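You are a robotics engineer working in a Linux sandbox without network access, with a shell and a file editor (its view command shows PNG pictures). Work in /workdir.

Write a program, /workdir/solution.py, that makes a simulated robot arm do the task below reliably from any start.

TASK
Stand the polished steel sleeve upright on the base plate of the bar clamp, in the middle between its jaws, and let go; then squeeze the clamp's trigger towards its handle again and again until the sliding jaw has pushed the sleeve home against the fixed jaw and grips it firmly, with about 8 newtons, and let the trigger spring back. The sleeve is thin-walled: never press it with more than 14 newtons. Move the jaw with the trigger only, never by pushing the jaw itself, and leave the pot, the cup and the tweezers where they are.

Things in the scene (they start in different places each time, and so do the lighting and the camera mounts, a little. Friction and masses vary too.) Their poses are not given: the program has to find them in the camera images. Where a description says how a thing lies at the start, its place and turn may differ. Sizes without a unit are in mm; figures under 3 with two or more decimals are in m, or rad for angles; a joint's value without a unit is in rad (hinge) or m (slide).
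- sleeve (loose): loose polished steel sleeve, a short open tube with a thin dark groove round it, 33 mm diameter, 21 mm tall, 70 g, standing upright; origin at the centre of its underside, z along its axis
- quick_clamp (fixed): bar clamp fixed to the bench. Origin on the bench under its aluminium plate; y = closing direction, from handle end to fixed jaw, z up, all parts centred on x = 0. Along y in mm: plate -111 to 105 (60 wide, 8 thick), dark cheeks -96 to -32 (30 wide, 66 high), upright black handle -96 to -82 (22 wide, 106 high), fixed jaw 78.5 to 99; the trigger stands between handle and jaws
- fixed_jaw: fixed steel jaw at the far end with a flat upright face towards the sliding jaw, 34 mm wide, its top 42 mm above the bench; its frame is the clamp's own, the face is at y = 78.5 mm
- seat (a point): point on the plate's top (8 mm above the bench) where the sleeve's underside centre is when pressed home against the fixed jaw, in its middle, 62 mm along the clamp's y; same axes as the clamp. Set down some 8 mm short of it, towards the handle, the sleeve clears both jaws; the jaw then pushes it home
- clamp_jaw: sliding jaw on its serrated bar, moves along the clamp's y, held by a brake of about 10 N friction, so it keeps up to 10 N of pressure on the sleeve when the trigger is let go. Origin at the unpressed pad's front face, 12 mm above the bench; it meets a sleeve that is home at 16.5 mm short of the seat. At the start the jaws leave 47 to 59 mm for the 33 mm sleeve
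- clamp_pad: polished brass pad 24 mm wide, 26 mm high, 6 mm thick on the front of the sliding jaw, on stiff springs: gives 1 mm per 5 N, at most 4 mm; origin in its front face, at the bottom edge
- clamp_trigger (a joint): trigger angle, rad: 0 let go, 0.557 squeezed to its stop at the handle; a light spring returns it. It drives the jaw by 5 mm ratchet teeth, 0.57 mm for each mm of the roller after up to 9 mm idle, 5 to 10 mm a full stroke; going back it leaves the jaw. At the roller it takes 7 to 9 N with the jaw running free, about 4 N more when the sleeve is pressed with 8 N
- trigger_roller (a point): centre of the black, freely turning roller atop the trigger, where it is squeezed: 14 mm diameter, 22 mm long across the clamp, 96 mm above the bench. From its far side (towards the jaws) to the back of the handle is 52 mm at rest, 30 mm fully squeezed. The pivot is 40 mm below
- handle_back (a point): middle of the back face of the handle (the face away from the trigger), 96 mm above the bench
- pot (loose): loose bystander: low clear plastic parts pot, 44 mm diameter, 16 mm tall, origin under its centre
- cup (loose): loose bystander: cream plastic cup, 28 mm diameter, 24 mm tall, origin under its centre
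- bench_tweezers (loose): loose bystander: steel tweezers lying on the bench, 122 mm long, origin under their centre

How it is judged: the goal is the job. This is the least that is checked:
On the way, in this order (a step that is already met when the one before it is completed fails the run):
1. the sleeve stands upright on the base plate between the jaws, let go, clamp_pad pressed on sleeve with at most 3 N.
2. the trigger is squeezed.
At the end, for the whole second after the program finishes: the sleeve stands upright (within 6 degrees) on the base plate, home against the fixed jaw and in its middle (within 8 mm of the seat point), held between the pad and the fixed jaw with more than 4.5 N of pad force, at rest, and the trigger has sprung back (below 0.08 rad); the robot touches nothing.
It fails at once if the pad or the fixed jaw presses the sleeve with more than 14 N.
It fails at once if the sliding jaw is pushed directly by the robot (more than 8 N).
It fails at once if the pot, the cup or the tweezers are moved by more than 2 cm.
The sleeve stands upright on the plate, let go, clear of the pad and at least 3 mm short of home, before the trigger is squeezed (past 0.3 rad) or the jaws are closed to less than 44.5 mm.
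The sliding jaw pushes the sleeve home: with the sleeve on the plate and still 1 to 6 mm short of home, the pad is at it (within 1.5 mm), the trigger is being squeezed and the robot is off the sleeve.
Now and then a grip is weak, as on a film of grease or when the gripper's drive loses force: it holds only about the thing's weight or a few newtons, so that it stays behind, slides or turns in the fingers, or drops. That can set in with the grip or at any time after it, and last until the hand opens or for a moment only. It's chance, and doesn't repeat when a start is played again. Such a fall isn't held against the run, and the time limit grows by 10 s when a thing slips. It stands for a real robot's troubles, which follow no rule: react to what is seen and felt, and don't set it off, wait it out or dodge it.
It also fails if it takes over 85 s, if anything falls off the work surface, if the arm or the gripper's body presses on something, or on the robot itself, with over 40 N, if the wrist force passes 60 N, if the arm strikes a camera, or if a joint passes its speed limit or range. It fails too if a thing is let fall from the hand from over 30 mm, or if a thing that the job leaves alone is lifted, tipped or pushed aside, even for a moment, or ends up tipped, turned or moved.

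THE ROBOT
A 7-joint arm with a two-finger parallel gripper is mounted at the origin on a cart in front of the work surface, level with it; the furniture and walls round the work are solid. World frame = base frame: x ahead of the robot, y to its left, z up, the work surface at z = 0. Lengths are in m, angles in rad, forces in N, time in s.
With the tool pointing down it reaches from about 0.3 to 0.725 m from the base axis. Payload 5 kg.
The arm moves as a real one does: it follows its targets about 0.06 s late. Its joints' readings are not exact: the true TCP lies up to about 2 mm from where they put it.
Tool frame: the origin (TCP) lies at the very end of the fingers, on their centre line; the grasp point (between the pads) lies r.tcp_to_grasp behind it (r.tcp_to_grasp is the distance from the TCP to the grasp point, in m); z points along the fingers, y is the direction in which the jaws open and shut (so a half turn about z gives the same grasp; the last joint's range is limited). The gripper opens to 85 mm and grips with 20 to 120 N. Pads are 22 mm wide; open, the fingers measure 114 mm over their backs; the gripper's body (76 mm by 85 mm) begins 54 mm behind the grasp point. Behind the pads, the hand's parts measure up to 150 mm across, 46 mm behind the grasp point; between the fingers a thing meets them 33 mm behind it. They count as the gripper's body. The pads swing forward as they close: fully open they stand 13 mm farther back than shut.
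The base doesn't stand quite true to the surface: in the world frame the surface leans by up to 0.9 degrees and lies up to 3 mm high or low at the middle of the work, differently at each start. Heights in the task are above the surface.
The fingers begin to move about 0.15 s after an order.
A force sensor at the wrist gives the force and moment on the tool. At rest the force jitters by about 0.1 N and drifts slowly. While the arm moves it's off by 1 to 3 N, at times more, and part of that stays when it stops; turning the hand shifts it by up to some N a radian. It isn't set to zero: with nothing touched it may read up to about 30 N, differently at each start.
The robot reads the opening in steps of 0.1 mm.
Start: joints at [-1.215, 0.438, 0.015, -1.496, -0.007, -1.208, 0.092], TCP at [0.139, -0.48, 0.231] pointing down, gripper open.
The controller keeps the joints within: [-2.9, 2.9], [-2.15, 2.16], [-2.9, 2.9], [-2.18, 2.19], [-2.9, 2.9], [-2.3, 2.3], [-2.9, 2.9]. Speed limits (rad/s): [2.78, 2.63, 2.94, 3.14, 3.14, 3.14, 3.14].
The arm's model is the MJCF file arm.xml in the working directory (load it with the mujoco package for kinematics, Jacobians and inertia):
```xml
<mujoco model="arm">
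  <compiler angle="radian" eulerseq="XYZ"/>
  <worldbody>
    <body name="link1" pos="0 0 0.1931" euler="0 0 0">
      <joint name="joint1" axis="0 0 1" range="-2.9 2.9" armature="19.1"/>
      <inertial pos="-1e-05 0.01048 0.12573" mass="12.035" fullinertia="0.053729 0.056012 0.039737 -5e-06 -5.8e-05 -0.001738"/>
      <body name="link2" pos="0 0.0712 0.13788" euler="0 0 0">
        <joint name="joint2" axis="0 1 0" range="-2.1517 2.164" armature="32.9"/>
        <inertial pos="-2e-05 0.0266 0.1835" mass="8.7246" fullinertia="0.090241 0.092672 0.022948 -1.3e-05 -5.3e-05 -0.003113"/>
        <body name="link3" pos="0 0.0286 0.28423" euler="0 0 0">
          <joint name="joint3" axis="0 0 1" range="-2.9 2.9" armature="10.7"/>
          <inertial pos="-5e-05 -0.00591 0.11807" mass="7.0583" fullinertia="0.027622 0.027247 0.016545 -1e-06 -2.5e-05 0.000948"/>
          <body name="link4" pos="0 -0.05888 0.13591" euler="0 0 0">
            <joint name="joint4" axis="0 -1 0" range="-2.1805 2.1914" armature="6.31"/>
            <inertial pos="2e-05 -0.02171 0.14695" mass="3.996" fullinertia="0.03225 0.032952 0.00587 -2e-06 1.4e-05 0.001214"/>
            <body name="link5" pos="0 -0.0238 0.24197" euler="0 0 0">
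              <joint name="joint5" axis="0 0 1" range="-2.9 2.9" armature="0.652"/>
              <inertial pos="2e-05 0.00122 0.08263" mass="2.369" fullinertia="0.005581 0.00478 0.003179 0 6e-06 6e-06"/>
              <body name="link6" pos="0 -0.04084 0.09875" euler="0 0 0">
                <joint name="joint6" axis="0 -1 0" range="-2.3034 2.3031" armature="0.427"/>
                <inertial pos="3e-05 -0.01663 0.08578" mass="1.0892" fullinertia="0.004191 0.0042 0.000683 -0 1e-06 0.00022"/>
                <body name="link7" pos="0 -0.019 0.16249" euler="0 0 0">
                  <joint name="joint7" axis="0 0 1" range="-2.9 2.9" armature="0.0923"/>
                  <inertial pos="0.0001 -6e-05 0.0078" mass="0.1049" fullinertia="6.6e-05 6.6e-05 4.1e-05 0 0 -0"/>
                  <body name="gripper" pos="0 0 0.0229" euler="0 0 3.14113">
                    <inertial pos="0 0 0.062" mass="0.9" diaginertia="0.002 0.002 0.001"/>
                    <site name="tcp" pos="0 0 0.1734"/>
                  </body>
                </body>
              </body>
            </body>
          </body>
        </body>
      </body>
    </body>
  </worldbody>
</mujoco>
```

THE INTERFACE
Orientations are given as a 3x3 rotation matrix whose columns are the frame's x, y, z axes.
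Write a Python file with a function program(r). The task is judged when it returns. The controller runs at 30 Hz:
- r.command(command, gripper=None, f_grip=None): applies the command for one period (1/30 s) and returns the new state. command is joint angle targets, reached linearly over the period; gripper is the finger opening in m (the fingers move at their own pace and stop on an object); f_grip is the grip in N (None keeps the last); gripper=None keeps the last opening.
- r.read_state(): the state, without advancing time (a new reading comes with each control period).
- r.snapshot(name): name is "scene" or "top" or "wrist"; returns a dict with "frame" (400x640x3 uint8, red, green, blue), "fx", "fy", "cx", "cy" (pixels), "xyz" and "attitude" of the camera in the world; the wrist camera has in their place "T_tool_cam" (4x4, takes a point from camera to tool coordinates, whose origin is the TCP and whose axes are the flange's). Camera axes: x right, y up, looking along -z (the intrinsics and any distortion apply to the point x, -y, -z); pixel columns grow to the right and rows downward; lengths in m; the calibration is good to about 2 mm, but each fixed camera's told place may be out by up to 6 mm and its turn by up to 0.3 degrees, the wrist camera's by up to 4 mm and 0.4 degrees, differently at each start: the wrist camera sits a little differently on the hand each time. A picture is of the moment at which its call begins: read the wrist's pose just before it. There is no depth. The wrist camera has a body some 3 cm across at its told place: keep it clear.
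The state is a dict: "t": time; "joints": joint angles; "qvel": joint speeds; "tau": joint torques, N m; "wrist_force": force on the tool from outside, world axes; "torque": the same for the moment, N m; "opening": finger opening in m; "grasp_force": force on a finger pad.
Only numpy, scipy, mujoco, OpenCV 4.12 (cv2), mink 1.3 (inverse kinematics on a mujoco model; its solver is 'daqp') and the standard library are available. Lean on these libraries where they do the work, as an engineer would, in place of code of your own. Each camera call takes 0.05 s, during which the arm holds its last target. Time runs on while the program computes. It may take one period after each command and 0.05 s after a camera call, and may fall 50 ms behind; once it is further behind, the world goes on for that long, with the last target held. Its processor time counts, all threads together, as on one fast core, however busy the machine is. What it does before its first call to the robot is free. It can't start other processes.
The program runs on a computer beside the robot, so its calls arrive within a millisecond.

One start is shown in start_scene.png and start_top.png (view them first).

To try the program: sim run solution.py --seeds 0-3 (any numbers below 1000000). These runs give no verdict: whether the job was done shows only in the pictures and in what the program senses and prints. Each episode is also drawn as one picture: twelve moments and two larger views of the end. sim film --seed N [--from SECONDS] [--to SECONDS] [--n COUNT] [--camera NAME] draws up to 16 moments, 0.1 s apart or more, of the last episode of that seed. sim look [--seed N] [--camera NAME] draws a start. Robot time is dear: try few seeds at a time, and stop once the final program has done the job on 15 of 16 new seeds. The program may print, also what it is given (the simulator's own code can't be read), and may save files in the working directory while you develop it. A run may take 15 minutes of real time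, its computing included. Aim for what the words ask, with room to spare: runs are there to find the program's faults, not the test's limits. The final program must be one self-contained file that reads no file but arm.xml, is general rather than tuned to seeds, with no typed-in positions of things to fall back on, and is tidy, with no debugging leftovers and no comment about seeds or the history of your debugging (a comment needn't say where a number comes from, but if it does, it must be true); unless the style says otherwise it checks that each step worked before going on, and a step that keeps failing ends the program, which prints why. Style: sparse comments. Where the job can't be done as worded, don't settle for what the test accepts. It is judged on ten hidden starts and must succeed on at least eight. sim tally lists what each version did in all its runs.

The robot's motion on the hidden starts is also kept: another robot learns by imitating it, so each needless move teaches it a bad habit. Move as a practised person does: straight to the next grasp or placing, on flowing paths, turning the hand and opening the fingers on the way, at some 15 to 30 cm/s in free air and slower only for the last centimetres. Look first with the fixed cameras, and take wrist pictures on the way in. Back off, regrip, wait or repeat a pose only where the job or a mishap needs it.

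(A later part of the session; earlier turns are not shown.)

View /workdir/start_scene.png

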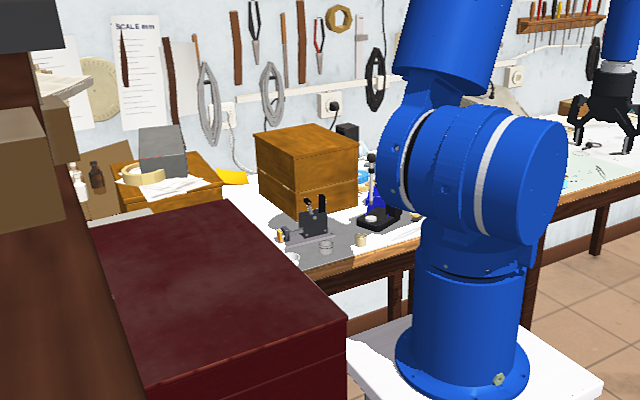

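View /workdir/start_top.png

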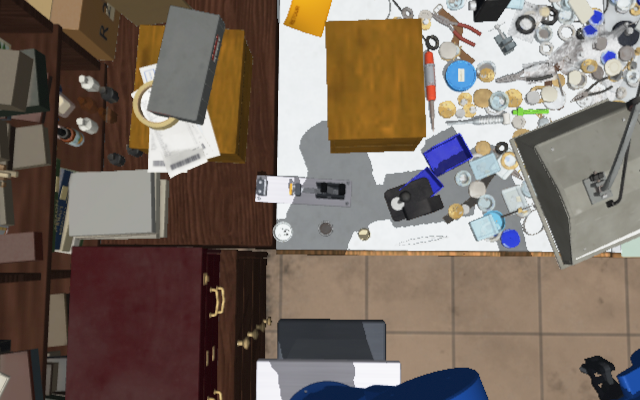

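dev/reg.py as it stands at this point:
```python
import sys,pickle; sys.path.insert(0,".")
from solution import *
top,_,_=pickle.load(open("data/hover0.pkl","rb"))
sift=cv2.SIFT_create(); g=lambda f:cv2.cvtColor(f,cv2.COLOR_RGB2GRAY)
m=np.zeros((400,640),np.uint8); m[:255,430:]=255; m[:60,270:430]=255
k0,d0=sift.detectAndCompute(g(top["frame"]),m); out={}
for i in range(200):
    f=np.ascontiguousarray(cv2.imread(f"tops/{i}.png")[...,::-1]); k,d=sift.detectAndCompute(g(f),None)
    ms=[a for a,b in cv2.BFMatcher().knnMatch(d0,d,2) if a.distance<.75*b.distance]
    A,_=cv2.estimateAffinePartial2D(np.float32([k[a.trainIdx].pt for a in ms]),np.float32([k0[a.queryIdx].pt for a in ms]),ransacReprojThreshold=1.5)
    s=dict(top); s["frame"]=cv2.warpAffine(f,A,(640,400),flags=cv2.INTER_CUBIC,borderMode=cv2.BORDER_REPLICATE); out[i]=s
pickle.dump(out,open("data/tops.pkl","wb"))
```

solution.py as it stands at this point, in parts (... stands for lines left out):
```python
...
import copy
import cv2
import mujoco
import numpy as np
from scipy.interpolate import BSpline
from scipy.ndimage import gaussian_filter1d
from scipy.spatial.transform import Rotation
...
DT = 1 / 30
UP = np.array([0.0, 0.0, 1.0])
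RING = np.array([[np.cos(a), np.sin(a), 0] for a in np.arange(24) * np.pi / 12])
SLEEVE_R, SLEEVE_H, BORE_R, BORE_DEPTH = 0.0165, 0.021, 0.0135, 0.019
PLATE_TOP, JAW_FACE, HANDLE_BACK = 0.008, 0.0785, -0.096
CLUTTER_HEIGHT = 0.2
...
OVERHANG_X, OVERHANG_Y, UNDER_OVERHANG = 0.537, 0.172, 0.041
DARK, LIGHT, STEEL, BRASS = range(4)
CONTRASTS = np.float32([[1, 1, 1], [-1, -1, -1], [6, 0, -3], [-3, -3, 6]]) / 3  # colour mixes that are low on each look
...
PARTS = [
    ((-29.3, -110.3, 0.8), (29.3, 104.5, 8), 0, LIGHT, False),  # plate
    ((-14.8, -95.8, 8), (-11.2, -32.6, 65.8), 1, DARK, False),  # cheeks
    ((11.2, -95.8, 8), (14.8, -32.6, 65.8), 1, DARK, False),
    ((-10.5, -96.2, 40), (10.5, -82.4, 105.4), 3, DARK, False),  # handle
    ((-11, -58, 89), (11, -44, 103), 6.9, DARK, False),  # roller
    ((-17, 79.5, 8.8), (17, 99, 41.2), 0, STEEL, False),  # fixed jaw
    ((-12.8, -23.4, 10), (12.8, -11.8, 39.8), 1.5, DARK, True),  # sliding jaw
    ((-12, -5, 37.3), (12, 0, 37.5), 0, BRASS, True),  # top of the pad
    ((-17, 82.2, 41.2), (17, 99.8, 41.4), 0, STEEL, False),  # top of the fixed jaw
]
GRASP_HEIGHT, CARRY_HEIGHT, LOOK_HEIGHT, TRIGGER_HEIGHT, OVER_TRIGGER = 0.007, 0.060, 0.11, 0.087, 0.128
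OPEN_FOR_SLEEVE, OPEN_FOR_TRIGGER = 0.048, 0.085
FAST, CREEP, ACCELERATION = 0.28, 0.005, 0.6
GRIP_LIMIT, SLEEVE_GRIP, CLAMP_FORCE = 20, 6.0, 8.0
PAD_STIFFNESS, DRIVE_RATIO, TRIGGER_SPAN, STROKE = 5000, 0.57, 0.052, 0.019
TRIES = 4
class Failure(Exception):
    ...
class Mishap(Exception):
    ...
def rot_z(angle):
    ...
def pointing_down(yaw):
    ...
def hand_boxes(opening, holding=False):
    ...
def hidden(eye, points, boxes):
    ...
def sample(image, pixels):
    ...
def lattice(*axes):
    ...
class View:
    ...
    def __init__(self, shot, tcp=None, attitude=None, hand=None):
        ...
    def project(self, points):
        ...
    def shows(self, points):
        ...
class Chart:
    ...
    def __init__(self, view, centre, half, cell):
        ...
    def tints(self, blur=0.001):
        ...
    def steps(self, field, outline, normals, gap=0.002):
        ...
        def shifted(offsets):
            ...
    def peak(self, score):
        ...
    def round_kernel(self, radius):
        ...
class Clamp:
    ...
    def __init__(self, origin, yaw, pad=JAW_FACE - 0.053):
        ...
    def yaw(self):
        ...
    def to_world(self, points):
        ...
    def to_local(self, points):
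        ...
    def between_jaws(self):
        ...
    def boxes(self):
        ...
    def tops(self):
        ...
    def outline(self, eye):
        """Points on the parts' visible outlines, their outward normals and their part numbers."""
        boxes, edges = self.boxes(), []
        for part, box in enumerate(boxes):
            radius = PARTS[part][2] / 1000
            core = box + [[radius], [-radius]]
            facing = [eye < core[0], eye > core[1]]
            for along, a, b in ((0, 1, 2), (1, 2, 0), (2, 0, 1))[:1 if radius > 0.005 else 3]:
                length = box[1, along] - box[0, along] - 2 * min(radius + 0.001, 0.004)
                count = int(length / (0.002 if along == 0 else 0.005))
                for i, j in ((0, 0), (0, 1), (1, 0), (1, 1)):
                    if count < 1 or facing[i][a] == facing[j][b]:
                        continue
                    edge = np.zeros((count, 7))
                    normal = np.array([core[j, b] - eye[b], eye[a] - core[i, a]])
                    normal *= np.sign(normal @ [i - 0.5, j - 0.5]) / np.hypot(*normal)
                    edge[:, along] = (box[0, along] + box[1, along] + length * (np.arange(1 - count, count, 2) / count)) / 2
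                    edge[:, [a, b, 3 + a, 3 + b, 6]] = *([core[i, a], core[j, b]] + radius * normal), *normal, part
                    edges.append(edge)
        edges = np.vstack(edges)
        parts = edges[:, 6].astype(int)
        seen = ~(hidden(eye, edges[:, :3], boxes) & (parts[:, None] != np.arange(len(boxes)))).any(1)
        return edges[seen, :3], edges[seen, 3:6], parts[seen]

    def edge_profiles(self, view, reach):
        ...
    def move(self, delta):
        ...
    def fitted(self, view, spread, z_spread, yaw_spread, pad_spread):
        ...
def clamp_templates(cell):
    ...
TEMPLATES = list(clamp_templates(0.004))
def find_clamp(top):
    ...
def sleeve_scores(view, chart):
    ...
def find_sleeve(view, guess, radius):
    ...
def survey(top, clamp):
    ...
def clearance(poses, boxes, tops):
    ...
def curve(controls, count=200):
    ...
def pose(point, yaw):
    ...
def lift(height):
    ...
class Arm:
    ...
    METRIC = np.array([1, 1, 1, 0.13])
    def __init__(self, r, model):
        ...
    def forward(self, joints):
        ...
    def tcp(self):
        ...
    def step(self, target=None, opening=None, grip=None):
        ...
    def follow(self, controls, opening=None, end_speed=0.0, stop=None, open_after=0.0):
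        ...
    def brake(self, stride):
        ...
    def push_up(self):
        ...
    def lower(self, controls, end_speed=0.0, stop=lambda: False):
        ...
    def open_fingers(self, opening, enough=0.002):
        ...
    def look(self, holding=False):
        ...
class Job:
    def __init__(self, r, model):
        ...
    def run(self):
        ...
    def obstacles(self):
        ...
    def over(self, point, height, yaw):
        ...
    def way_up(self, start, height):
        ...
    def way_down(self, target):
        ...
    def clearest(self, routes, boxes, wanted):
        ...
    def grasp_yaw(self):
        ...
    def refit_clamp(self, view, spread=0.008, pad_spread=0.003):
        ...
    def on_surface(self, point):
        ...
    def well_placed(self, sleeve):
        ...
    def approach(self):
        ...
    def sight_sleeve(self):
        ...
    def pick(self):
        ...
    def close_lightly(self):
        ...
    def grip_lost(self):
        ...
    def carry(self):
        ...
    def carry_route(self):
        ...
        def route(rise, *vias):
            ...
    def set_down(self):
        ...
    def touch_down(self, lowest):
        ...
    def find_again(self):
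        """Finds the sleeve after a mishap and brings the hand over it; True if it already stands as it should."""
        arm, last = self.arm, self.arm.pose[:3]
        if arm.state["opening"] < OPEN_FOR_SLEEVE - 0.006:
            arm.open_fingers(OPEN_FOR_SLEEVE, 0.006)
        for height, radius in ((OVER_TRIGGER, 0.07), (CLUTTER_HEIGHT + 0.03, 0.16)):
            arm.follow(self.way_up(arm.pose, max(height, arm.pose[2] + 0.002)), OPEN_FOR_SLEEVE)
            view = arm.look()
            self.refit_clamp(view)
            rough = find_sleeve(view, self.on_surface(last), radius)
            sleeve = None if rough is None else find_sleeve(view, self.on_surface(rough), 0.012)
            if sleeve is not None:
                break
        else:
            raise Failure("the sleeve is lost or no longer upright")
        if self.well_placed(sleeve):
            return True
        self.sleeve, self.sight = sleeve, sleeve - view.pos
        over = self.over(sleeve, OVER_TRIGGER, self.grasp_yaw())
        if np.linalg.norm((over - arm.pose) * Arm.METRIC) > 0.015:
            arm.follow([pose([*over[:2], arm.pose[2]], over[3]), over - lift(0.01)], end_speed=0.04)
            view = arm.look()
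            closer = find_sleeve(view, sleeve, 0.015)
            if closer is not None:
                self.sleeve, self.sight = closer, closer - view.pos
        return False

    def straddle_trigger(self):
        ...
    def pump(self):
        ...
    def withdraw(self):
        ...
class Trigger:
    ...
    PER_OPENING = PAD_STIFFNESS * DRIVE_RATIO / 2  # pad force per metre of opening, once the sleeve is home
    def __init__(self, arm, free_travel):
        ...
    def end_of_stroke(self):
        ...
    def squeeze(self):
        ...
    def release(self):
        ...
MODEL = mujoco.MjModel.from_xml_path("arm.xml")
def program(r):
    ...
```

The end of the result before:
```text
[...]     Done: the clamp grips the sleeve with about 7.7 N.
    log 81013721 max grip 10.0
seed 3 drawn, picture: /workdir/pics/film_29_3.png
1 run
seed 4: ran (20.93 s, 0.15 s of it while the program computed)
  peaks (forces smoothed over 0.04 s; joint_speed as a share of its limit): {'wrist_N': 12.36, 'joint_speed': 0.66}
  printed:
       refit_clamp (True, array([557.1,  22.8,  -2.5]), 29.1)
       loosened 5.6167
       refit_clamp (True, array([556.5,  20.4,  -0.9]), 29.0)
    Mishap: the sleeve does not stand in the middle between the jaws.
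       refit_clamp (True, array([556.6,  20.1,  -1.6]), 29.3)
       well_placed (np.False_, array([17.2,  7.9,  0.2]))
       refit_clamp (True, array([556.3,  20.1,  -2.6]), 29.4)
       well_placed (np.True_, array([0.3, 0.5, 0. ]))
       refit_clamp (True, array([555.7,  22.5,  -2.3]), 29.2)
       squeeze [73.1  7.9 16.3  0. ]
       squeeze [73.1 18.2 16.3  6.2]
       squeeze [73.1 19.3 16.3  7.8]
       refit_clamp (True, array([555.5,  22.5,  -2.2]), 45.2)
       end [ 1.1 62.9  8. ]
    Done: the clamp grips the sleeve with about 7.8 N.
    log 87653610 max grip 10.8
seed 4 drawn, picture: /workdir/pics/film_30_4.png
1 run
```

```bash
cd /workdir; sed -n '1,45p;335,700p' solution.py; awk 'length>125' solution.py | wc -l; python dev/plot.py 87257380
```

View /workdir/dev/a.png

```text
"""Stand the sleeve between the bar clamp's jaws and pump the trigger until it is gripped."""
import copy

import cv2
import mujoco
import numpy as np
from scipy.interpolate import BSpline
from scipy.ndimage import gaussian_filter1d
from scipy.spatial.transform import Rotation

cv2.setNumThreads(1)

DT = 1 / 30
UP = np.array([0.0, 0.0, 1.0])
RING = np.array([[np.cos(a), np.sin(a), 0] for a in np.arange(24) * np.pi / 12])

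SLEEVE_R, SLEEVE_H, BORE_R, BORE_DEPTH = 0.0165, 0.021, 0.0135, 0.019
PLATE_TOP, JAW_FACE, HANDLE_BACK = 0.008, 0.0785, -0.096
CLUTTER_HEIGHT = 0.2
# The furniture at the far left overhangs beyond this corner. The hand's links pass under it only with the TCP low.
OVERHANG_X, OVERHANG_Y, UNDER_OVERHANG = 0.537, 0.172, 0.041

DARK, LIGHT, STEEL, BRASS = range(4)
CONTRASTS = np.float32([[1, 1, 1], [-1, -1, -1], [6, 0, -3], [-3, -3, 6]]) / 3  # colour mixes that are low on each look
# Clamp parts in mm, as their outlines show in pictures: low corner, high corner, edge radius, look, slides with the pad.
PARTS = [
    ((-29.3, -110.3, 0.8), (29.3, 104.5, 8), 0, LIGHT, False),  # plate
    ((-14.8, -95.8, 8), (-11.2, -32.6, 65.8), 1, DARK, False),  # cheeks
    ((11.2, -95.8, 8), (14.8, -32.6, 65.8), 1, DARK, False),
    ((-10.5, -96.2, 40), (10.5, -82.4, 105.4), 3, DARK, False),  # handle
    ((-11, -58, 89), (11, -44, 103), 6.9, DARK, False),  # roller
    ((-17, 79.5, 8.8), (17, 99, 41.2), 0, STEEL, False),  # fixed jaw
    ((-12.8, -23.4, 10), (12.8, -11.8, 39.8), 1.5, DARK, True),  # sliding jaw
    ((-12, -5, 37.3), (12, 0, 37.5), 0, BRASS, True),  # top of the pad
    ((-17, 82.2, 41.2), (17, 99.8, 41.4), 0, STEEL, False),  # top of the fixed jaw
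]

GRASP_HEIGHT, CARRY_HEIGHT, LOOK_HEIGHT, TRIGGER_HEIGHT, OVER_TRIGGER = 0.007, 0.060, 0.11, 0.087, 0.128
OPEN_FOR_SLEEVE, OPEN_FOR_TRIGGER = 0.048, 0.085
FAST, CREEP, ACCELERATION = 0.28, 0.005, 0.6
GRIP_LIMIT, SLEEVE_GRIP, CLAMP_FORCE = 20, 6.0, 8.0
PAD_STIFFNESS, DRIVE_RATIO, TRIGGER_SPAN, STROKE = 5000, 0.57, 0.052, 0.019
TRIES = 4




def survey(top, clamp):
    """The sleeve, points on top of everything round it that the hand must keep clear of, and the bench's near edge."""
    chart = Chart(top, [0.52, 0, 0.012], 0.28, 0.002)
    red, yellow = chart.tints()
    local = clamp.to_local(chart.points)
    on_clamp = (np.abs(local[..., 0]) < 0.04) & (np.abs(local[..., 1]) < 0.125)
    bright = chart.grey > np.percentile(chart.grey, 90) - 0.1
    tinted = np.hypot(red - np.median(red[bright]), yellow - np.median(yellow[bright])) > 0.07
    plain = ~tinted & (chart.grey > np.median(chart.grey[bright]) - 0.78)
    labels = cv2.connectedComponents((plain | on_clamp).astype(np.uint8))[1]
    free = ((labels == labels[on_clamp][0]) & ~on_clamp).astype(np.uint8)
    bench = cv2.fillConvexPoly(np.zeros_like(free), cv2.convexHull(cv2.findNonZero(free)), 1)
    bulky = cv2.morphologyEx(bench & ~plain & ~on_clamp, cv2.MORPH_OPEN, chart.round_kernel(0.018))
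    openness = cv2.blur((plain | (bench == 0) | on_clamp).astype(np.float32), (51, 51))
    loose = (bench > 0) & ~on_clamp & (openness > 0.75) & (cv2.dilate(bulky, chart.round_kernel(0.02)) == 0)

    creamy = np.tanh(chart.steps(yellow - red, 0.014 * RING, RING, 0.003) / 0.06).mean(0) * (cv2.blur(red, (5, 5)) < 0.1)
    cup, _ = chart.peak(creamy * loose)
    loose &= np.linalg.norm(chart.points - cup, axis=2) > 0.025
    sleeve, score = chart.peak(sleeve_scores(top, chart) * loose)
    if score < 0.2:
        raise Failure("the sleeve is not to be seen in the top picture")
    loose &= np.linalg.norm(chart.points - sleeve, axis=2) > 0.035
    pot, _ = chart.peak(np.tanh(np.abs(chart.steps(chart.grey, 0.023 * RING, RING, 0.0015)) / 0.05).mean(0) * loose)
    outlines = cv2.findContours(bulky, cv2.RETR_LIST, cv2.CHAIN_APPROX_NONE)[0]
    tops = [chart.points[c[::4, 0, 1], c[::4, 0, 0]] * [1, 1, 0] + CLUTTER_HEIGHT * UP for c in outlines]
    tops += [cup * [1, 1, 0] + 0.014 * RING[::2] + 0.024 * UP, pot * [1, 1, 0] + 0.022 * RING[::2] + 0.016 * UP]
    return sleeve * [1, 1, 0], np.vstack(tops), chart.points[bench > 0, 0].min()


def clearance(poses, boxes, tops):
    """For each pose (x, y, z, yaw) and each of the tops: the gap between the hand and a column standing under it."""
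    body_and_camera = [((-0.038, -0.043, -0.17), (0.038, 0.043, -0.072)), ((0.03, -0.02, -0.17), (0.086, 0.02, -0.122))]
    boxes, poses = np.vstack([boxes, body_and_camera]), np.atleast_2d(poses)
    dx, dy, dz = (tops[None] - poses[:, None, :3]).transpose(2, 0, 1)
    c, s = np.cos(poses[:, 3:]), np.sin(poses[:, 3:])
    x, y = c * dx + s * dy, s * dx - c * dy
    return np.sqrt(np.min([((x - x.clip(lo[0], hi[0])) ** 2 + (y - y.clip(lo[1], hi[1])) ** 2
                            + np.maximum(-dz - hi[2], 0) ** 2) for lo, hi in boxes], 0))


def curve(controls, count=200):
    """Points of the quadratic spline that rounds the corners of the control polygon."""
    degree = min(2, len(controls) - 1)
    knots = np.r_[[0] * degree, np.linspace(0, 1, len(controls) - degree + 1), [1] * degree]
    return BSpline(knots, np.array(controls), degree)(np.linspace(0, 1, count))


def pose(point, yaw):
    return np.r_[point, yaw]


def lift(height):
    return pose(height * UP, 0)


class Arm:
    """Moves the hand, pointing down, through poses (x, y, z, yaw)."""
    METRIC = np.array([1, 1, 1, 0.13])

    def __init__(self, r, model):
        self.r, self.model, self.data = r, model, mujoco.MjData(model)
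        self.state = r.read_state()
        self.joints = np.array(self.state["joints"])
        point, attitude = self.forward(self.joints)
        self.pose, self.speed = pose(point, np.arctan2(attitude[1, 0], attitude[0, 0])), 0.0

    def forward(self, joints):
        self.data.qpos[:] = joints
        mujoco.mj_kinematics(self.model, self.data)
        return self.data.site("tcp").xpos.copy(), self.data.site("tcp").xmat.reshape(3, 3).copy()

    def tcp(self):
        return self.forward(self.state["joints"])[0]

    def step(self, target=None, opening=None, grip=None):
        if target is not None:
            jacobian = np.zeros((6, 7))
            for _ in range(3):
                point, attitude = self.forward(self.joints)
                error = np.r_[target[:3] - point, Rotation.from_matrix(pointing_down(target[3]) @ attitude.T).as_rotvec()]
                mujoco.mj_comPos(self.model, self.data)
                mujoco.mj_jacSite(self.model, self.data, jacobian[:3], jacobian[3:], self.model.site("tcp").id)
                jacobian[:, 2] = 0
                self.joints = self.joints + np.linalg.lstsq(jacobian, error, rcond=1e-3)[0]
            if (np.abs(self.joints) > np.abs(self.model.jnt_range).min(1) - 0.01).any():
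                raise Failure(f"the pose {target.round(3)} is out of reach")
            self.pose = np.array(target)
        self.state = self.r.command(self.joints, opening, grip)

    def follow(self, controls, opening=None, end_speed=0.0, stop=None, open_after=0.0):
        """Glides from the present pose past the controls to the last one; False if stop() cut it short."""
        path = curve([self.pose, *controls])
        moves = np.diff(path, axis=0) * self.METRIC
        lengths = np.linalg.norm(moves, axis=1) + 1e-9
        along = np.r_[0, np.cumsum(lengths)]
        bend = np.linalg.norm(np.diff(moves / lengths[:, None], axis=0), axis=1) / lengths[1:]
        taper = (end_speed or 0.015) + 5 * (along[-1] - along[1:-1])
        limit = np.minimum(np.sqrt(1.5 * ACCELERATION / (bend + 1e-9)), taper)
        squared = np.r_[self.speed, np.minimum(limit, FAST), end_speed] ** 2
        gain = 2 * ACCELERATION * along
        squared = np.minimum.accumulate(squared - gain) + gain
        speed = np.sqrt(np.maximum(np.minimum.accumulate((squared + gain)[::-1])[::-1] - gain, 0))
        times = np.r_[0, np.cumsum(2 * lengths / (speed[1:] + speed[:-1] + 1e-9))]
        for t in np.linspace(0, times[-1], max(round(times[-1] / DT), 1) + 1)[1:]:
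            before = self.pose
            self.step(np.array([np.interp(t, times, column) for column in path.T]), opening if t > open_after else None)
            if stop and stop():
                self.brake(self.pose - before)
                return False
        self.speed = end_speed
        return True

    def brake(self, stride):
        count = int(np.linalg.norm(stride * self.METRIC) / DT ** 2 / (4 * ACCELERATION))
        for share in np.linspace(1, 0, count + 2)[1:-1]:
            self.step(self.pose + share * stride)
        self.speed = 0.0

    def push_up(self):
        return self.state["wrist_force"][2]

    def lower(self, controls, end_speed=0.0, stop=lambda: False):
        """Follows the controls down; False if the hand met something on the way or stop() held."""
        rest = self.push_up()
        return self.follow(controls, None, end_speed, lambda: self.push_up() - rest > 5 or stop())

    def open_fingers(self, opening, enough=0.002):
        for _ in range(45):
            self.step(opening=opening)
            if self.state["opening"] > opening - enough:
                return
        raise Failure("the fingers do not open")

    def look(self, holding=False):
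        state = self.r.read_state()
        return View(self.r.snapshot("wrist"), *self.forward(state["joints"]), hand_boxes(state["opening"], holding))


class Job:
    def __init__(self, r, model):
        self.arm = Arm(r, model)
        top = View(r.snapshot("top"))
        self.clamp = find_clamp(top)
        self.sleeve, self.clutter, self.bench_edge = survey(top, self.clamp)
        self.place_yaw = (self.clamp.yaw + 1.0) % np.pi - 1.0 - np.pi / 2
        self.camera_bias = 0.0  # how far the wrist pictures misplace things along the tool's y axis

    def run(self):
        self.approach()
        for attempt in range(TRIES):
            try:
                if attempt == 0:
                    self.sight_sleeve()
                elif self.find_again():
                    break
                self.pick()
                self.carry()
                self.set_down()
                break
            except Mishap as mishap:
                print(f"Mishap: {mishap}.")
        else:
            raise Failure("the sleeve could not be stood between the jaws")
        self.straddle_trigger()
        force = self.pump()
        self.withdraw()
        print(f"Done: the clamp grips the sleeve with about {force:.1f} N.")

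    def obstacles(self):
        edges = [(OVERHANG_X + a * d, OVERHANG_Y + (1 - a) * d, CLUTTER_HEIGHT) for a in (0, 1) for d in np.arange(0, 0.12, 0.01)]
        return np.vstack([self.clamp.tops(), self.clutter, edges])

    def over(self, point, height, yaw):
        """The pose from which to come down to a point: above it, or beside it if it is by the overhang."""
        excess = point[0] + 0.08 - OVERHANG_X
        aside = excess if point[1] + 0.035 > OVERHANG_Y and 0 < excess < 0.04 else 0
        return pose(np.r_[point[:2], height] - aside * self.clamp.rot[:, 0] * np.sign(self.clamp.rot[0, 0]), yaw)

    def way_up(self, start, height):
        """Control poses from a pose low down to the given height."""
        top = self.over(start, height, start[3])
        if np.allclose(top[:2], start[:2]):
            return [top]
        low = max(UNDER_OVERHANG, start[2] + 0.001)
        return [pose([*start[:2], low], start[3]), pose([*top[:2], low], start[3]), top]

    def way_down(self, target):
        here = self.arm.pose
        drop = here[2] - target[2]
        ways = self.way_up(target, here[2] - 0.4 * drop)
        return [here - lift(0.15 * drop), *ways[::-1], target] if len(ways) == 1 else [*ways[1::-1], target]

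    def clearest(self, routes, boxes, wanted):
        """The first of the routes (control poses, start included) that keeps the wanted gap, else the widest."""
        tops, margins = self.obstacles(), []
        ends = [clearance(end, boxes, tops) for end in (routes[0][0], routes[0][-1])]
        # Nothing can be given a wider berth than the route's own ends give it.
        wanted = np.minimum(wanted, 0.8 * np.minimum(*ends)[0])
        for route in routes:
            margins.append((clearance(curve(route, 25), boxes, tops) - wanted).min())
            if margins[-1] >= 0:
                break
        return routes[len(margins) - 1 - np.argmax(margins[::-1])][1:]

    def grasp_yaw(self):
        """The turn of the hand that keeps it clear of its neighbours and leaves little turning to do."""
        yaws = self.place_yaw + np.radians(np.arange(-60, 230, 10))
        yaws = yaws[np.abs(yaws - np.arctan2(self.sleeve[1], self.sleeve[0])) < 2.7]
        poses = [pose(self.sleeve + GRASP_HEIGHT * UP, yaw) for yaw in yaws]
        tops = np.vstack([self.clamp.tops(), self.clutter])
        gaps = clearance(poses, hand_boxes(OPEN_FOR_SLEEVE), tops[tops[:, 2] > self.sleeve[2] + 0.003]).min(1)
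        return yaws[np.argmax(np.minimum(gaps, 0.018) - 0.003 * np.abs(yaws - self.place_yaw))]

    def refit_clamp(self, view, spread=0.008, pad_spread=0.003):
        clamp, support = self.clamp.fitted(view, spread, 0.004, 0.015, pad_spread)
        if support > 0.33:
            self.clamp = clamp
        return support > 0.33

    def on_surface(self, point):
        """The point put down on the plate if it is over it, else on the bench."""
        x, y, _ = self.clamp.to_local(point)
        plate = self.clamp.boxes()[0]
        on_plate = abs(x) < plate[1, 0] and plate[0, 1] < y < plate[1, 1]
        return np.r_[point[:2], self.clamp.origin[2] + PLATE_TOP * on_plate]

    def well_placed(self, sleeve):
        x, y, _ = self.clamp.to_local(sleeve)
        return abs(x) < 0.004 and self.clamp.pad + 0.003 < y - SLEEVE_R and y + SLEEVE_R < JAW_FACE - 0.005

    def approach(self):
        start, over = self.arm.pose, pose(self.sleeve + LOOK_HEIGHT * UP, self.grasp_yaw())
        high = pose([*over[:2], start[2]], over[3])
        middle = (start + high) / 2
        middle[:2] *= 0.44 / np.hypot(*middle[:2])
        routes = [[start, middle, high - lift(sag), over] for sag in (0.04, 0)]
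        routes += [[start, middle, high + share * (middle - high), high, over] for share in (0.5, 0.25, 0.1)]
        self.arm.follow(self.clearest(routes, hand_boxes(OPEN_FOR_SLEEVE), 0.025), OPEN_FOR_SLEEVE, 0.08)

    def sight_sleeve(self):
        """Sees the sleeve from above, which also shows by how much the top picture was out."""
        view = self.arm.look()
        sleeve = find_sleeve(view, self.sleeve, 0.026)
        if sleeve is None:
            raise Mishap("the sleeve is not where it was seen")
        self.clamp.origin += sleeve - self.sleeve
        self.clutter += sleeve - self.sleeve
        self.refit_clamp(view)
        self.sight = sleeve - view.pos
        self.sleeve = sleeve + self.clamp.origin[2] * self.sight / self.sight[2]

    def pick(self):
        arm, sleeve = self.arm, self.sleeve
        # The bench's seen height is as much the camera's error as the bench's own, so half of it is trusted.
        grasp = pose(sleeve + (GRASP_HEIGHT - self.clamp.origin[2] / 2) * UP, arm.pose[3])
        x, y, _ = self.clamp.to_local(sleeve)
        if abs(x) < 0.06 and abs(y) < 0.14:
            grasp[2] = max(grasp[2], PLATE_TOP + 0.004 + self.clamp.origin[2] / 2)
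        if not arm.lower(self.way_down(grasp)):
            arm.follow([arm.pose + lift(0.01)])
            raise Mishap("the fingers met something on the way down")
        self.close_lightly()
        self.grasp = arm.forward(arm.state["joints"])

    def close_lightly(self):
        """Closes by position, since the gripper's least force is more than the sleeve may bear."""
        arm = self.arm
        for _ in range(2):
            for tick in range(24):
                arm.step(opening=2 * SLEEVE_R - 0.0011 - 0.00003 * max(tick - 10, 0), grip=GRIP_LIMIT)
                if arm.state["grasp_force"] > SLEEVE_GRIP:
                    return
            arm.open_fingers(OPEN_FOR_SLEEVE, 0.006)
        raise Mishap("the fingers got no firm hold of the sleeve")

    def grip_lost(self):
        return self.arm.state["grasp_force"] < 0.3

    def carry(self):
        while not self.arm.follow(self.carry_route(), end_speed=0.04, stop=self.grip_lost):
            for _ in range(4):
                self.arm.step()
            if self.grip_lost():
                raise Mishap("the sleeve slipped from the fingers")

    def carry_route(self):
        """Up and round the clamp's tall parts into the gap from the side, or failing that over the top."""
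        start, clamp = self.arm.pose, self.clamp
        over = self.over(clamp.between_jaws(), CARRY_HEIGHT + clamp.origin[2] / 2, self.place_yaw)
        (x, y, _), (end_x, end_y, _) = clamp.to_local([start[:3], over[:3]])

        def route(rise, *vias):
            height = over[2] + rise
            vias = [pose([*clamp.to_world([u, v, 0])[:2], height], start[3] + turned * (over[3] - start[3])) for u, v, turned in vias]
            return [start, *self.way_up(start, height), *vias, over + lift(rise), over]

        routes = [route(0.006, (0.7 * x, end_y, 0.85))]
        for swing in (0.025, 0.05, 0.075):
            side = x + np.sign(x) * swing
            routes.append(route(0.006, (side, 0.7 * y, 0.4), (0.65 * side, end_y, 0.85)))
        routes = [r for r in routes if curve(r)[:, 0].min() > min(self.bench_edge + 0.02, start[0] - 0.005)]
        routes += [route(0.075, (x + share * (end_x - x), y + 0.5 * (end_y - y), 0.6)) for share in (0.5, 0.8, 1.1)]
        return self.clearest(routes, hand_boxes(2 * SLEEVE_R, True), 0.01)

    def set_down(self):
        arm = self.arm
        view = arm.look(holding=True)
        rise = -self.clamp.origin[2]
        if not self.refit_clamp(view):
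            raise Failure("the clamp is not to be seen in the wrist picture")
        rise += self.clamp.origin[2]
        tcp, attitude = self.grasp
        offset = (self.sleeve + rise * self.sight / self.sight[2] - tcp) @ attitude
        seen = find_sleeve(view, view.tcp + view.attitude @ offset, 0.01)
        margin = 0.001 + 0.012 * np.linalg.norm(view.tcp[:2] - tcp[:2])  # the bench leans
        if seen is None:
            margin += 0.01
        else:
            seen = (seen - view.tcp) @ view.attitude
            # A sleeve that has sunk in the fingers looks shifted towards the camera.
            margin += 2.2 * max(seen[0] - offset[0] - 0.0015, 0)
            offset[0] += np.clip(seen[0] - offset[0], -0.004, 0.004) / 2
            offset[1] = self.camera_bias = seen[1]
        self.sleeve = self.clamp.between_jaws()
        down = pose(self.sleeve - view.attitude @ offset, self.place_yaw)
        if arm.lower(self.way_down(down + lift(margin)), CREEP, self.grip_lost):
            self.touch_down(down[2] - 0.005)
        if arm.tcp()[2] > down[2] + 0.025 and not self.grip_lost():
            raise Failure("the sleeve met a jaw on the way down")
        arm.open_fingers(OPEN_FOR_SLEEVE, 0.006)
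        sleeve = find_sleeve(arm.look(), self.sleeve, 0.015)
        if sleeve is None or not self.well_placed(sleeve):
            raise Mishap("the sleeve does not stand in the middle between the jaws")

    def touch_down(self, lowest):
        arm = self.arm
        forces = [arm.push_up()]
        while arm.tcp()[2] > lowest and arm.pose[2] > lowest - 0.004 and not self.grip_lost():
            arm.step(arm.pose - lift(CREEP * DT))
            forces.append(arm.push_up())
            if forces[-1] - np.median(forces[-12:-1]) > 1.0:
                arm.step(pose([*arm.pose[:2], arm.tcp()[2] + 0.0005], arm.pose[3]), OPEN_FOR_SLEEVE)
                break
        arm.speed = 0.0

    def find_again(self):
        """Finds the sleeve after a mishap and brings the hand over it; True if it already stands as it should."""
        arm, last = self.arm, self.arm.pose[:3]
        if arm.state["opening"] < OPEN_FOR_SLEEVE - 0.006:
            arm.open_fingers(OPEN_FOR_SLEEVE, 0.006)
        for height, radius in ((OVER_TRIGGER, 0.07), (CLUTTER_HEIGHT + 0.03, 0.16)):
            arm.follow(self.way_up(arm.pose, max(height, arm.pose[2] + 0.002)), OPEN_FOR_SLEEVE)
            view = arm.look()
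            self.refit_clamp(view)
            rough = find_sleeve(view, self.on_surface(last), radius)
            sleeve = None if rough is None else find_sleeve(view, self.on_surface(rough), 0.012)
            if sleeve is not None:
                break
        else:
            raise Failure("the sleeve is lost or no longer upright")
        if self.well_placed(sleeve):
            return True
        self.sleeve, self.sight = sleeve, sleeve - view.pos
3
```

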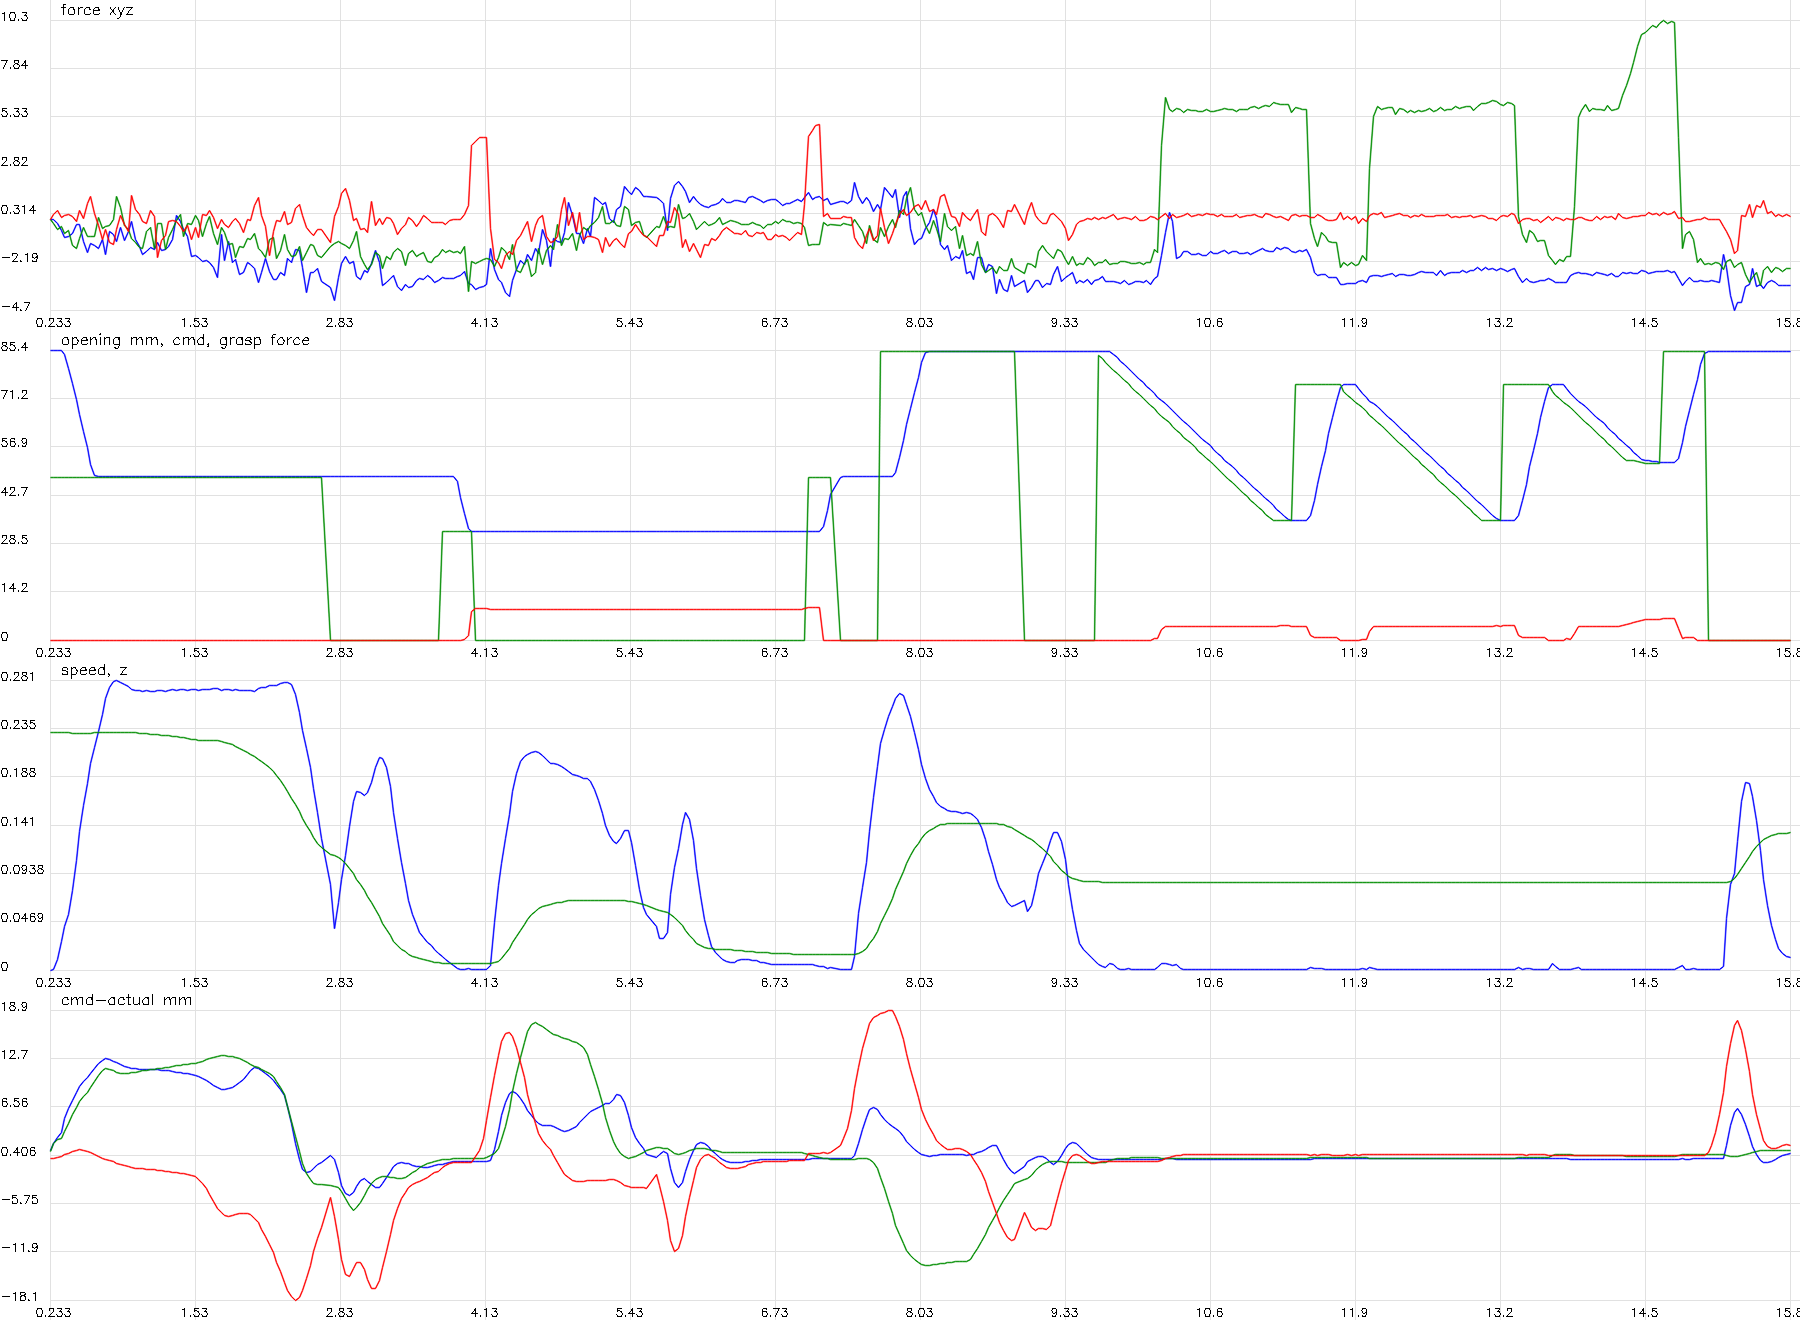

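```bash
cd /workdir; python - <<'E'
exec(open("dev/ed.py").read())
rep("import mujoco\n","import mink\nimport mujoco\n")
between("    def __init__(self, r, model):\n        self.r, self.model","    def follow",'''    def __init__(self, r, model):
        self.r, self.state = r, r.read_state()
        self.measured = mink.Configuration(model)
        self.ordered = mink.Configuration(model, np.array(self.state["joints"]))
        self.reach = mink.FrameTask("tcp", "site", position_cost=1.0, orientation_cost=1.0)
        self.keep_elbow = mink.PostureTask(model, cost=0.1 * np.eye(7)[2])
        self.keep_elbow.set_target_from_configuration(self.ordered)
        self.limits = [mink.ConfigurationLimit(model, min_distance_from_limits=0.02)]
        point, attitude = self.forward(self.state["joints"])
        self.pose, self.speed = pose(point, np.arctan2(attitude[1, 0], attitude[0, 0])), 0.0

    def forward(self, joints):
        self.measured.update(np.array(joints))
        frame = self.measured.get_transform_frame_to_world("tcp", "site")
        return frame.translation(), frame.rotation().as_matrix()

    def tcp(self):
        return self.forward(self.state["joints"])[0]

    def step(self, target=None, opening=None, grip=None):
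        if target is not None:
            attitude = mink.SO3.from_matrix(pointing_down(target[3]))
            self.reach.set_target(mink.SE3.from_rotation_and_translation(attitude, target[:3]))
            for _ in range(2):
                velocity = mink.solve_ik(self.ordered, [self.reach, self.keep_elbow], DT, "daqp", 1e-8, limits=self.limits)
                self.ordered.integrate_inplace(velocity, DT)
            if np.linalg.norm(self.reach.compute_error(self.ordered)) > 0.005:
                raise Failure(f"the pose {target.round(3)} is out of reach")
            self.pose = np.array(target)
        self.state = self.r.command(self.ordered.q, opening, grip)

    def settle(self):
        for _ in range(4):
            self.step()

''')
rep("""        return self.follow(controls, None, end_speed, lambda: self.push_up() - rest > 5 or stop())
""","""        while not self.follow(controls, None, end_speed, lambda: self.push_up() - rest > 5 or stop()):
            self.settle()  # the force reading is only sure at rest
            if self.push_up() - rest > 4 or stop():
                return False
            controls = [control for control in controls[:-1] if control[2] < self.pose[2]] + controls[-1:]
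        return True
""")
rep("""            for _ in range(4):
                self.arm.step()
""","""            self.arm.settle()
""")
rep("""            arm.follow([pose([*over[:2], arm.pose[2]], over[3]), over - lift(0.01)], end_speed=0.04)
""","""            routes = [[arm.pose, pose([*arm.pose[:2], z], arm.pose[3]), pose([*over[:2], z], over[3]), over]
                      for z in (arm.pose[2] + 0.01, CLUTTER_HEIGHT + 0.04)]
            arm.follow(self.clearest(routes, hand_boxes(OPEN_FOR_SLEEVE), 0.01), end_speed=0.04)
""")
s=s.replace("SLEEVE_GRIP","FIRM_GRIP")
rep("        self.camera_bias = 0.0","        self.sight = self.grasp = None  # line of sight to the sleeve, and the hand's frame when it closed on it\n        self.camera_bias = 0.0")
rep("""        edges = [(OVERHANG_X + a * d, OVERHANG_Y + (1 - a) * d, CLUTTER_HEIGHT) for a in (0, 1) for d in np.arange(0, 0.12, 0.01)]
        return np.vstack([self.clamp.tops(), self.clutter, edges])""","""        corner, along = np.array([OVERHANG_X, OVERHANG_Y, CLUTTER_HEIGHT]), np.arange(0, 0.12, 0.01)[:, None]
        return np.vstack([self.clamp.tops(), self.clutter, corner + along * [1, 0, 0], corner + along * [0, 1, 0]])""")
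rep("""            height = over[2] + rise
            vias = [pose([*clamp.to_world([u, v, 0])[:2], height], start[3] + turned * (over[3] - start[3])) for u, v, turned in vias]
""","""            height, turn = over[2] + rise, over[3] - start[3]
            vias = [pose([*clamp.to_world([u, v, 0])[:2], height], start[3] + share * turn) for u, v, share in vias]
""")
rep("""        ways = self.way_up(target, here[2] - 0.4 * drop)
        return [here - lift(0.15 * drop), *ways[::-1], target] if len(ways) == 1 else [*ways[1::-1], target]
""","""        *sideways, top = self.way_up(target, here[2] - 0.4 * drop)
        return [*sideways[::-1], target] if sideways else [here - lift(0.15 * drop), top, target]
""")
rep("""                    edge[:, along] = (box[0, along] + box[1, along] + length * (np.arange(1 - count, count, 2) / count)) / 2
""","""                    edge[:, along] = box[:, along].sum() / 2 + length * np.arange(1 - count, count, 2) / (2 * count)
""")
rep("""        if abs(x) < 0.06 and abs(y) < 0.14:
""","""        if abs(x) < 0.06 and abs(y) < 0.14:  # a finger may be over the plate
""")
save()
E
cat > dev/dry.py <<'E'
import sys,pickle,time; sys.path.insert(0,".")
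from solution import *
T=pickle.load(open("data/tops.pkl","rb")); lim=np.array([2.78,2.63,2.94,3.14,3.14,3.14,3.14]); R=[]
class F:
    def __init__(s,top): s.top=top; s.Q=[np.array([-1.215,.438,.015,-1.496,-.007,-1.208,.092])]
    def read_state(s): return dict(joints=s.Q[-1],wrist_force=np.zeros(3),grasp_force=9,opening=.08)
    def command(s,q,g,f): s.Q.append(np.array(q)); return s.read_state()
    def snapshot(s,n): return s.top
for i,top in T.items():
    r=F(top); j=Job(r,MODEL); a=j.arm; t=time.time()
    try:
        j.approach(); j.pick(); j.carry(); a.lower(j.way_down(pose(j.clamp.between_jaws()+.007*UP,j.place_yaw)))
        over=pose(j.clamp.to_world([0,-.081,OVER_TRIGGER]),j.place_yaw+np.pi/2); a.follow([*j.way_up(a.pose,over[2]+.012),over+lift(.022),over])
    except Failure as e: print(i,e)
    Q=np.array(r.Q); R.append([(np.abs(np.diff(Q,axis=0))*30/lim).max(),*np.abs(Q).max(0),len(Q)/30,(time.time()-t)/len(Q)*1000,np.linalg.norm(a.tcp()-a.pose[:3])*1000])
print(np.max(R,0).round(2))
E
OMP_NUM_THREADS=1 python dev/dry.py; sed -n '/def straddle_trigger/,$p' solution.py; python -m pyflakes solution.py 2>&1 | head -3
```

```text
[0.7  1.22 0.9  0.02 1.99 0.02 1.21 2.8  8.93 3.13 0.  ]
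    def straddle_trigger(self):
        """Puts the hand where the rear finger all but meets the handle as the front one ends the stroke."""
        arm, yaw = self.arm, self.place_yaw + np.pi / 2
        centre = np.array([0, HANDLE_BACK + 0.015, 0])
        over = pose(self.clamp.to_world(centre + OVER_TRIGGER * UP), yaw)
        up = self.way_up(arm.pose, max(over[2] + 0.012, arm.pose[2]))
        arm.follow([*up, over + lift(0.022), over], OPEN_FOR_TRIGGER, 0.05, open_after=0.2 + 0.2 * len(up))
        view = arm.look()
        if not self.refit_clamp(view):
            raise Failure("the trigger is not to be seen in the wrist picture")
        point = self.clamp.to_world(centre + (TRIGGER_HEIGHT - self.clamp.origin[2] / 2) * UP)
        if not arm.lower(self.way_down(pose(point - self.camera_bias * view.attitude[:, 1], yaw))):
            arm.follow([over])
            raise Failure("the fingers met the handle or the trigger from above")

    def pump(self):
        """Squeezes and releases until the pad presses with CLAMP_FORCE; returns the force reached."""
        trigger = Trigger(self.arm, JAW_FACE - 2 * SLEEVE_R - self.clamp.pad)
        for _ in range(9):
            trigger.squeeze()
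            if trigger.pressure > 0.9 * CLAMP_FORCE:
                self.arm.open_fingers(OPEN_FOR_TRIGGER)
                return trigger.pressure
            trigger.release()
        self.arm.open_fingers(OPEN_FOR_TRIGGER)
        raise Failure("the jaw does not close on the sleeve")

    def withdraw(self):
        """Lifts the hand off and checks that it was the sleeve, home against the fixed jaw, that stopped the pad."""
        self.arm.follow([self.arm.pose + lift(0.05)])
        home = self.clamp.pad = JAW_FACE - 2 * SLEEVE_R
        if self.refit_clamp(self.arm.look(), 0.004, 0.008) and abs(self.clamp.pad - home) > 0.003:
            raise Failure("the pad has stopped, but not where the sleeve would be home")


class Trigger:
    """Works the trigger with the fingers alone, the arm at rest, so the roller moves half as far as the opening."""
    PER_OPENING = PAD_STIFFNESS * DRIVE_RATIO / 2  # pad force per metre of opening, once the sleeve is home

    def __init__(self, arm, free_travel):
        self.arm, self.free_travel = arm, free_travel
        self.touch = None  # opening at which the finger meets the roller
        self.running = []  # roller forces with the jaw running free
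        self.travel = self.pressure = 0.0

    def end_of_stroke(self):
        if self.touch is None:
            return 0.05
        return max(self.touch - 2 * STROKE, 2 * TRIGGER_SPAN - self.touch + 0.002)

    def squeeze(self):
        arm = self.arm
        openings = [arm.state["opening"]]
        order = openings[0]
        while len(openings) < 10 or openings[-8] - openings[-1] > 0.00015:
            # No order goes beyond the opening that would give the wanted pressure.
            safe = openings[-1] - (CLAMP_FORCE - self.pressure) / self.PER_OPENING
            order = min(order, max(safe, order - 0.0011, self.end_of_stroke()))
            arm.step(opening=order, grip=GRIP_LIMIT)
            opening, force = arm.state["opening"], 2 * arm.state["grasp_force"]  # one of the two pads is loaded
            closed = openings[-1] - opening
            openings.append(opening)
            if self.touch is None and force > 0.5:
                self.touch = opening + closed / 2
            if force > 5:
                self.travel += max(closed, 0) / 2 * DRIVE_RATIO
                if self.travel < 0.01 and closed > 0:
                    self.running.append(force)
                elif self.running:
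                    pressure = (force - np.median(self.running)) / DRIVE_RATIO
                    if pressure > 1.5:
                        self.pressure = max(self.pressure, pressure)
            if self.pressure > 0.96 * CLAMP_FORCE or opening < self.end_of_stroke() + 0.0003:
                break
        if self.touch is None:
            raise Failure("the finger does not meet the trigger")
        if self.travel > self.free_travel + 0.008:
            raise Failure("the jaw has gone past where the sleeve should stop it")

    def release(self):
        self.arm.open_fingers(min(self.touch + 0.002, OPEN_FOR_TRIGGER), 0.001)


MODEL = mujoco.MjModel.from_xml_path("arm.xml")


def program(r):
    try:
        Job(r, MODEL).run()
    except Failure as failure:
        print(f"Stopped: {failure}.")
```

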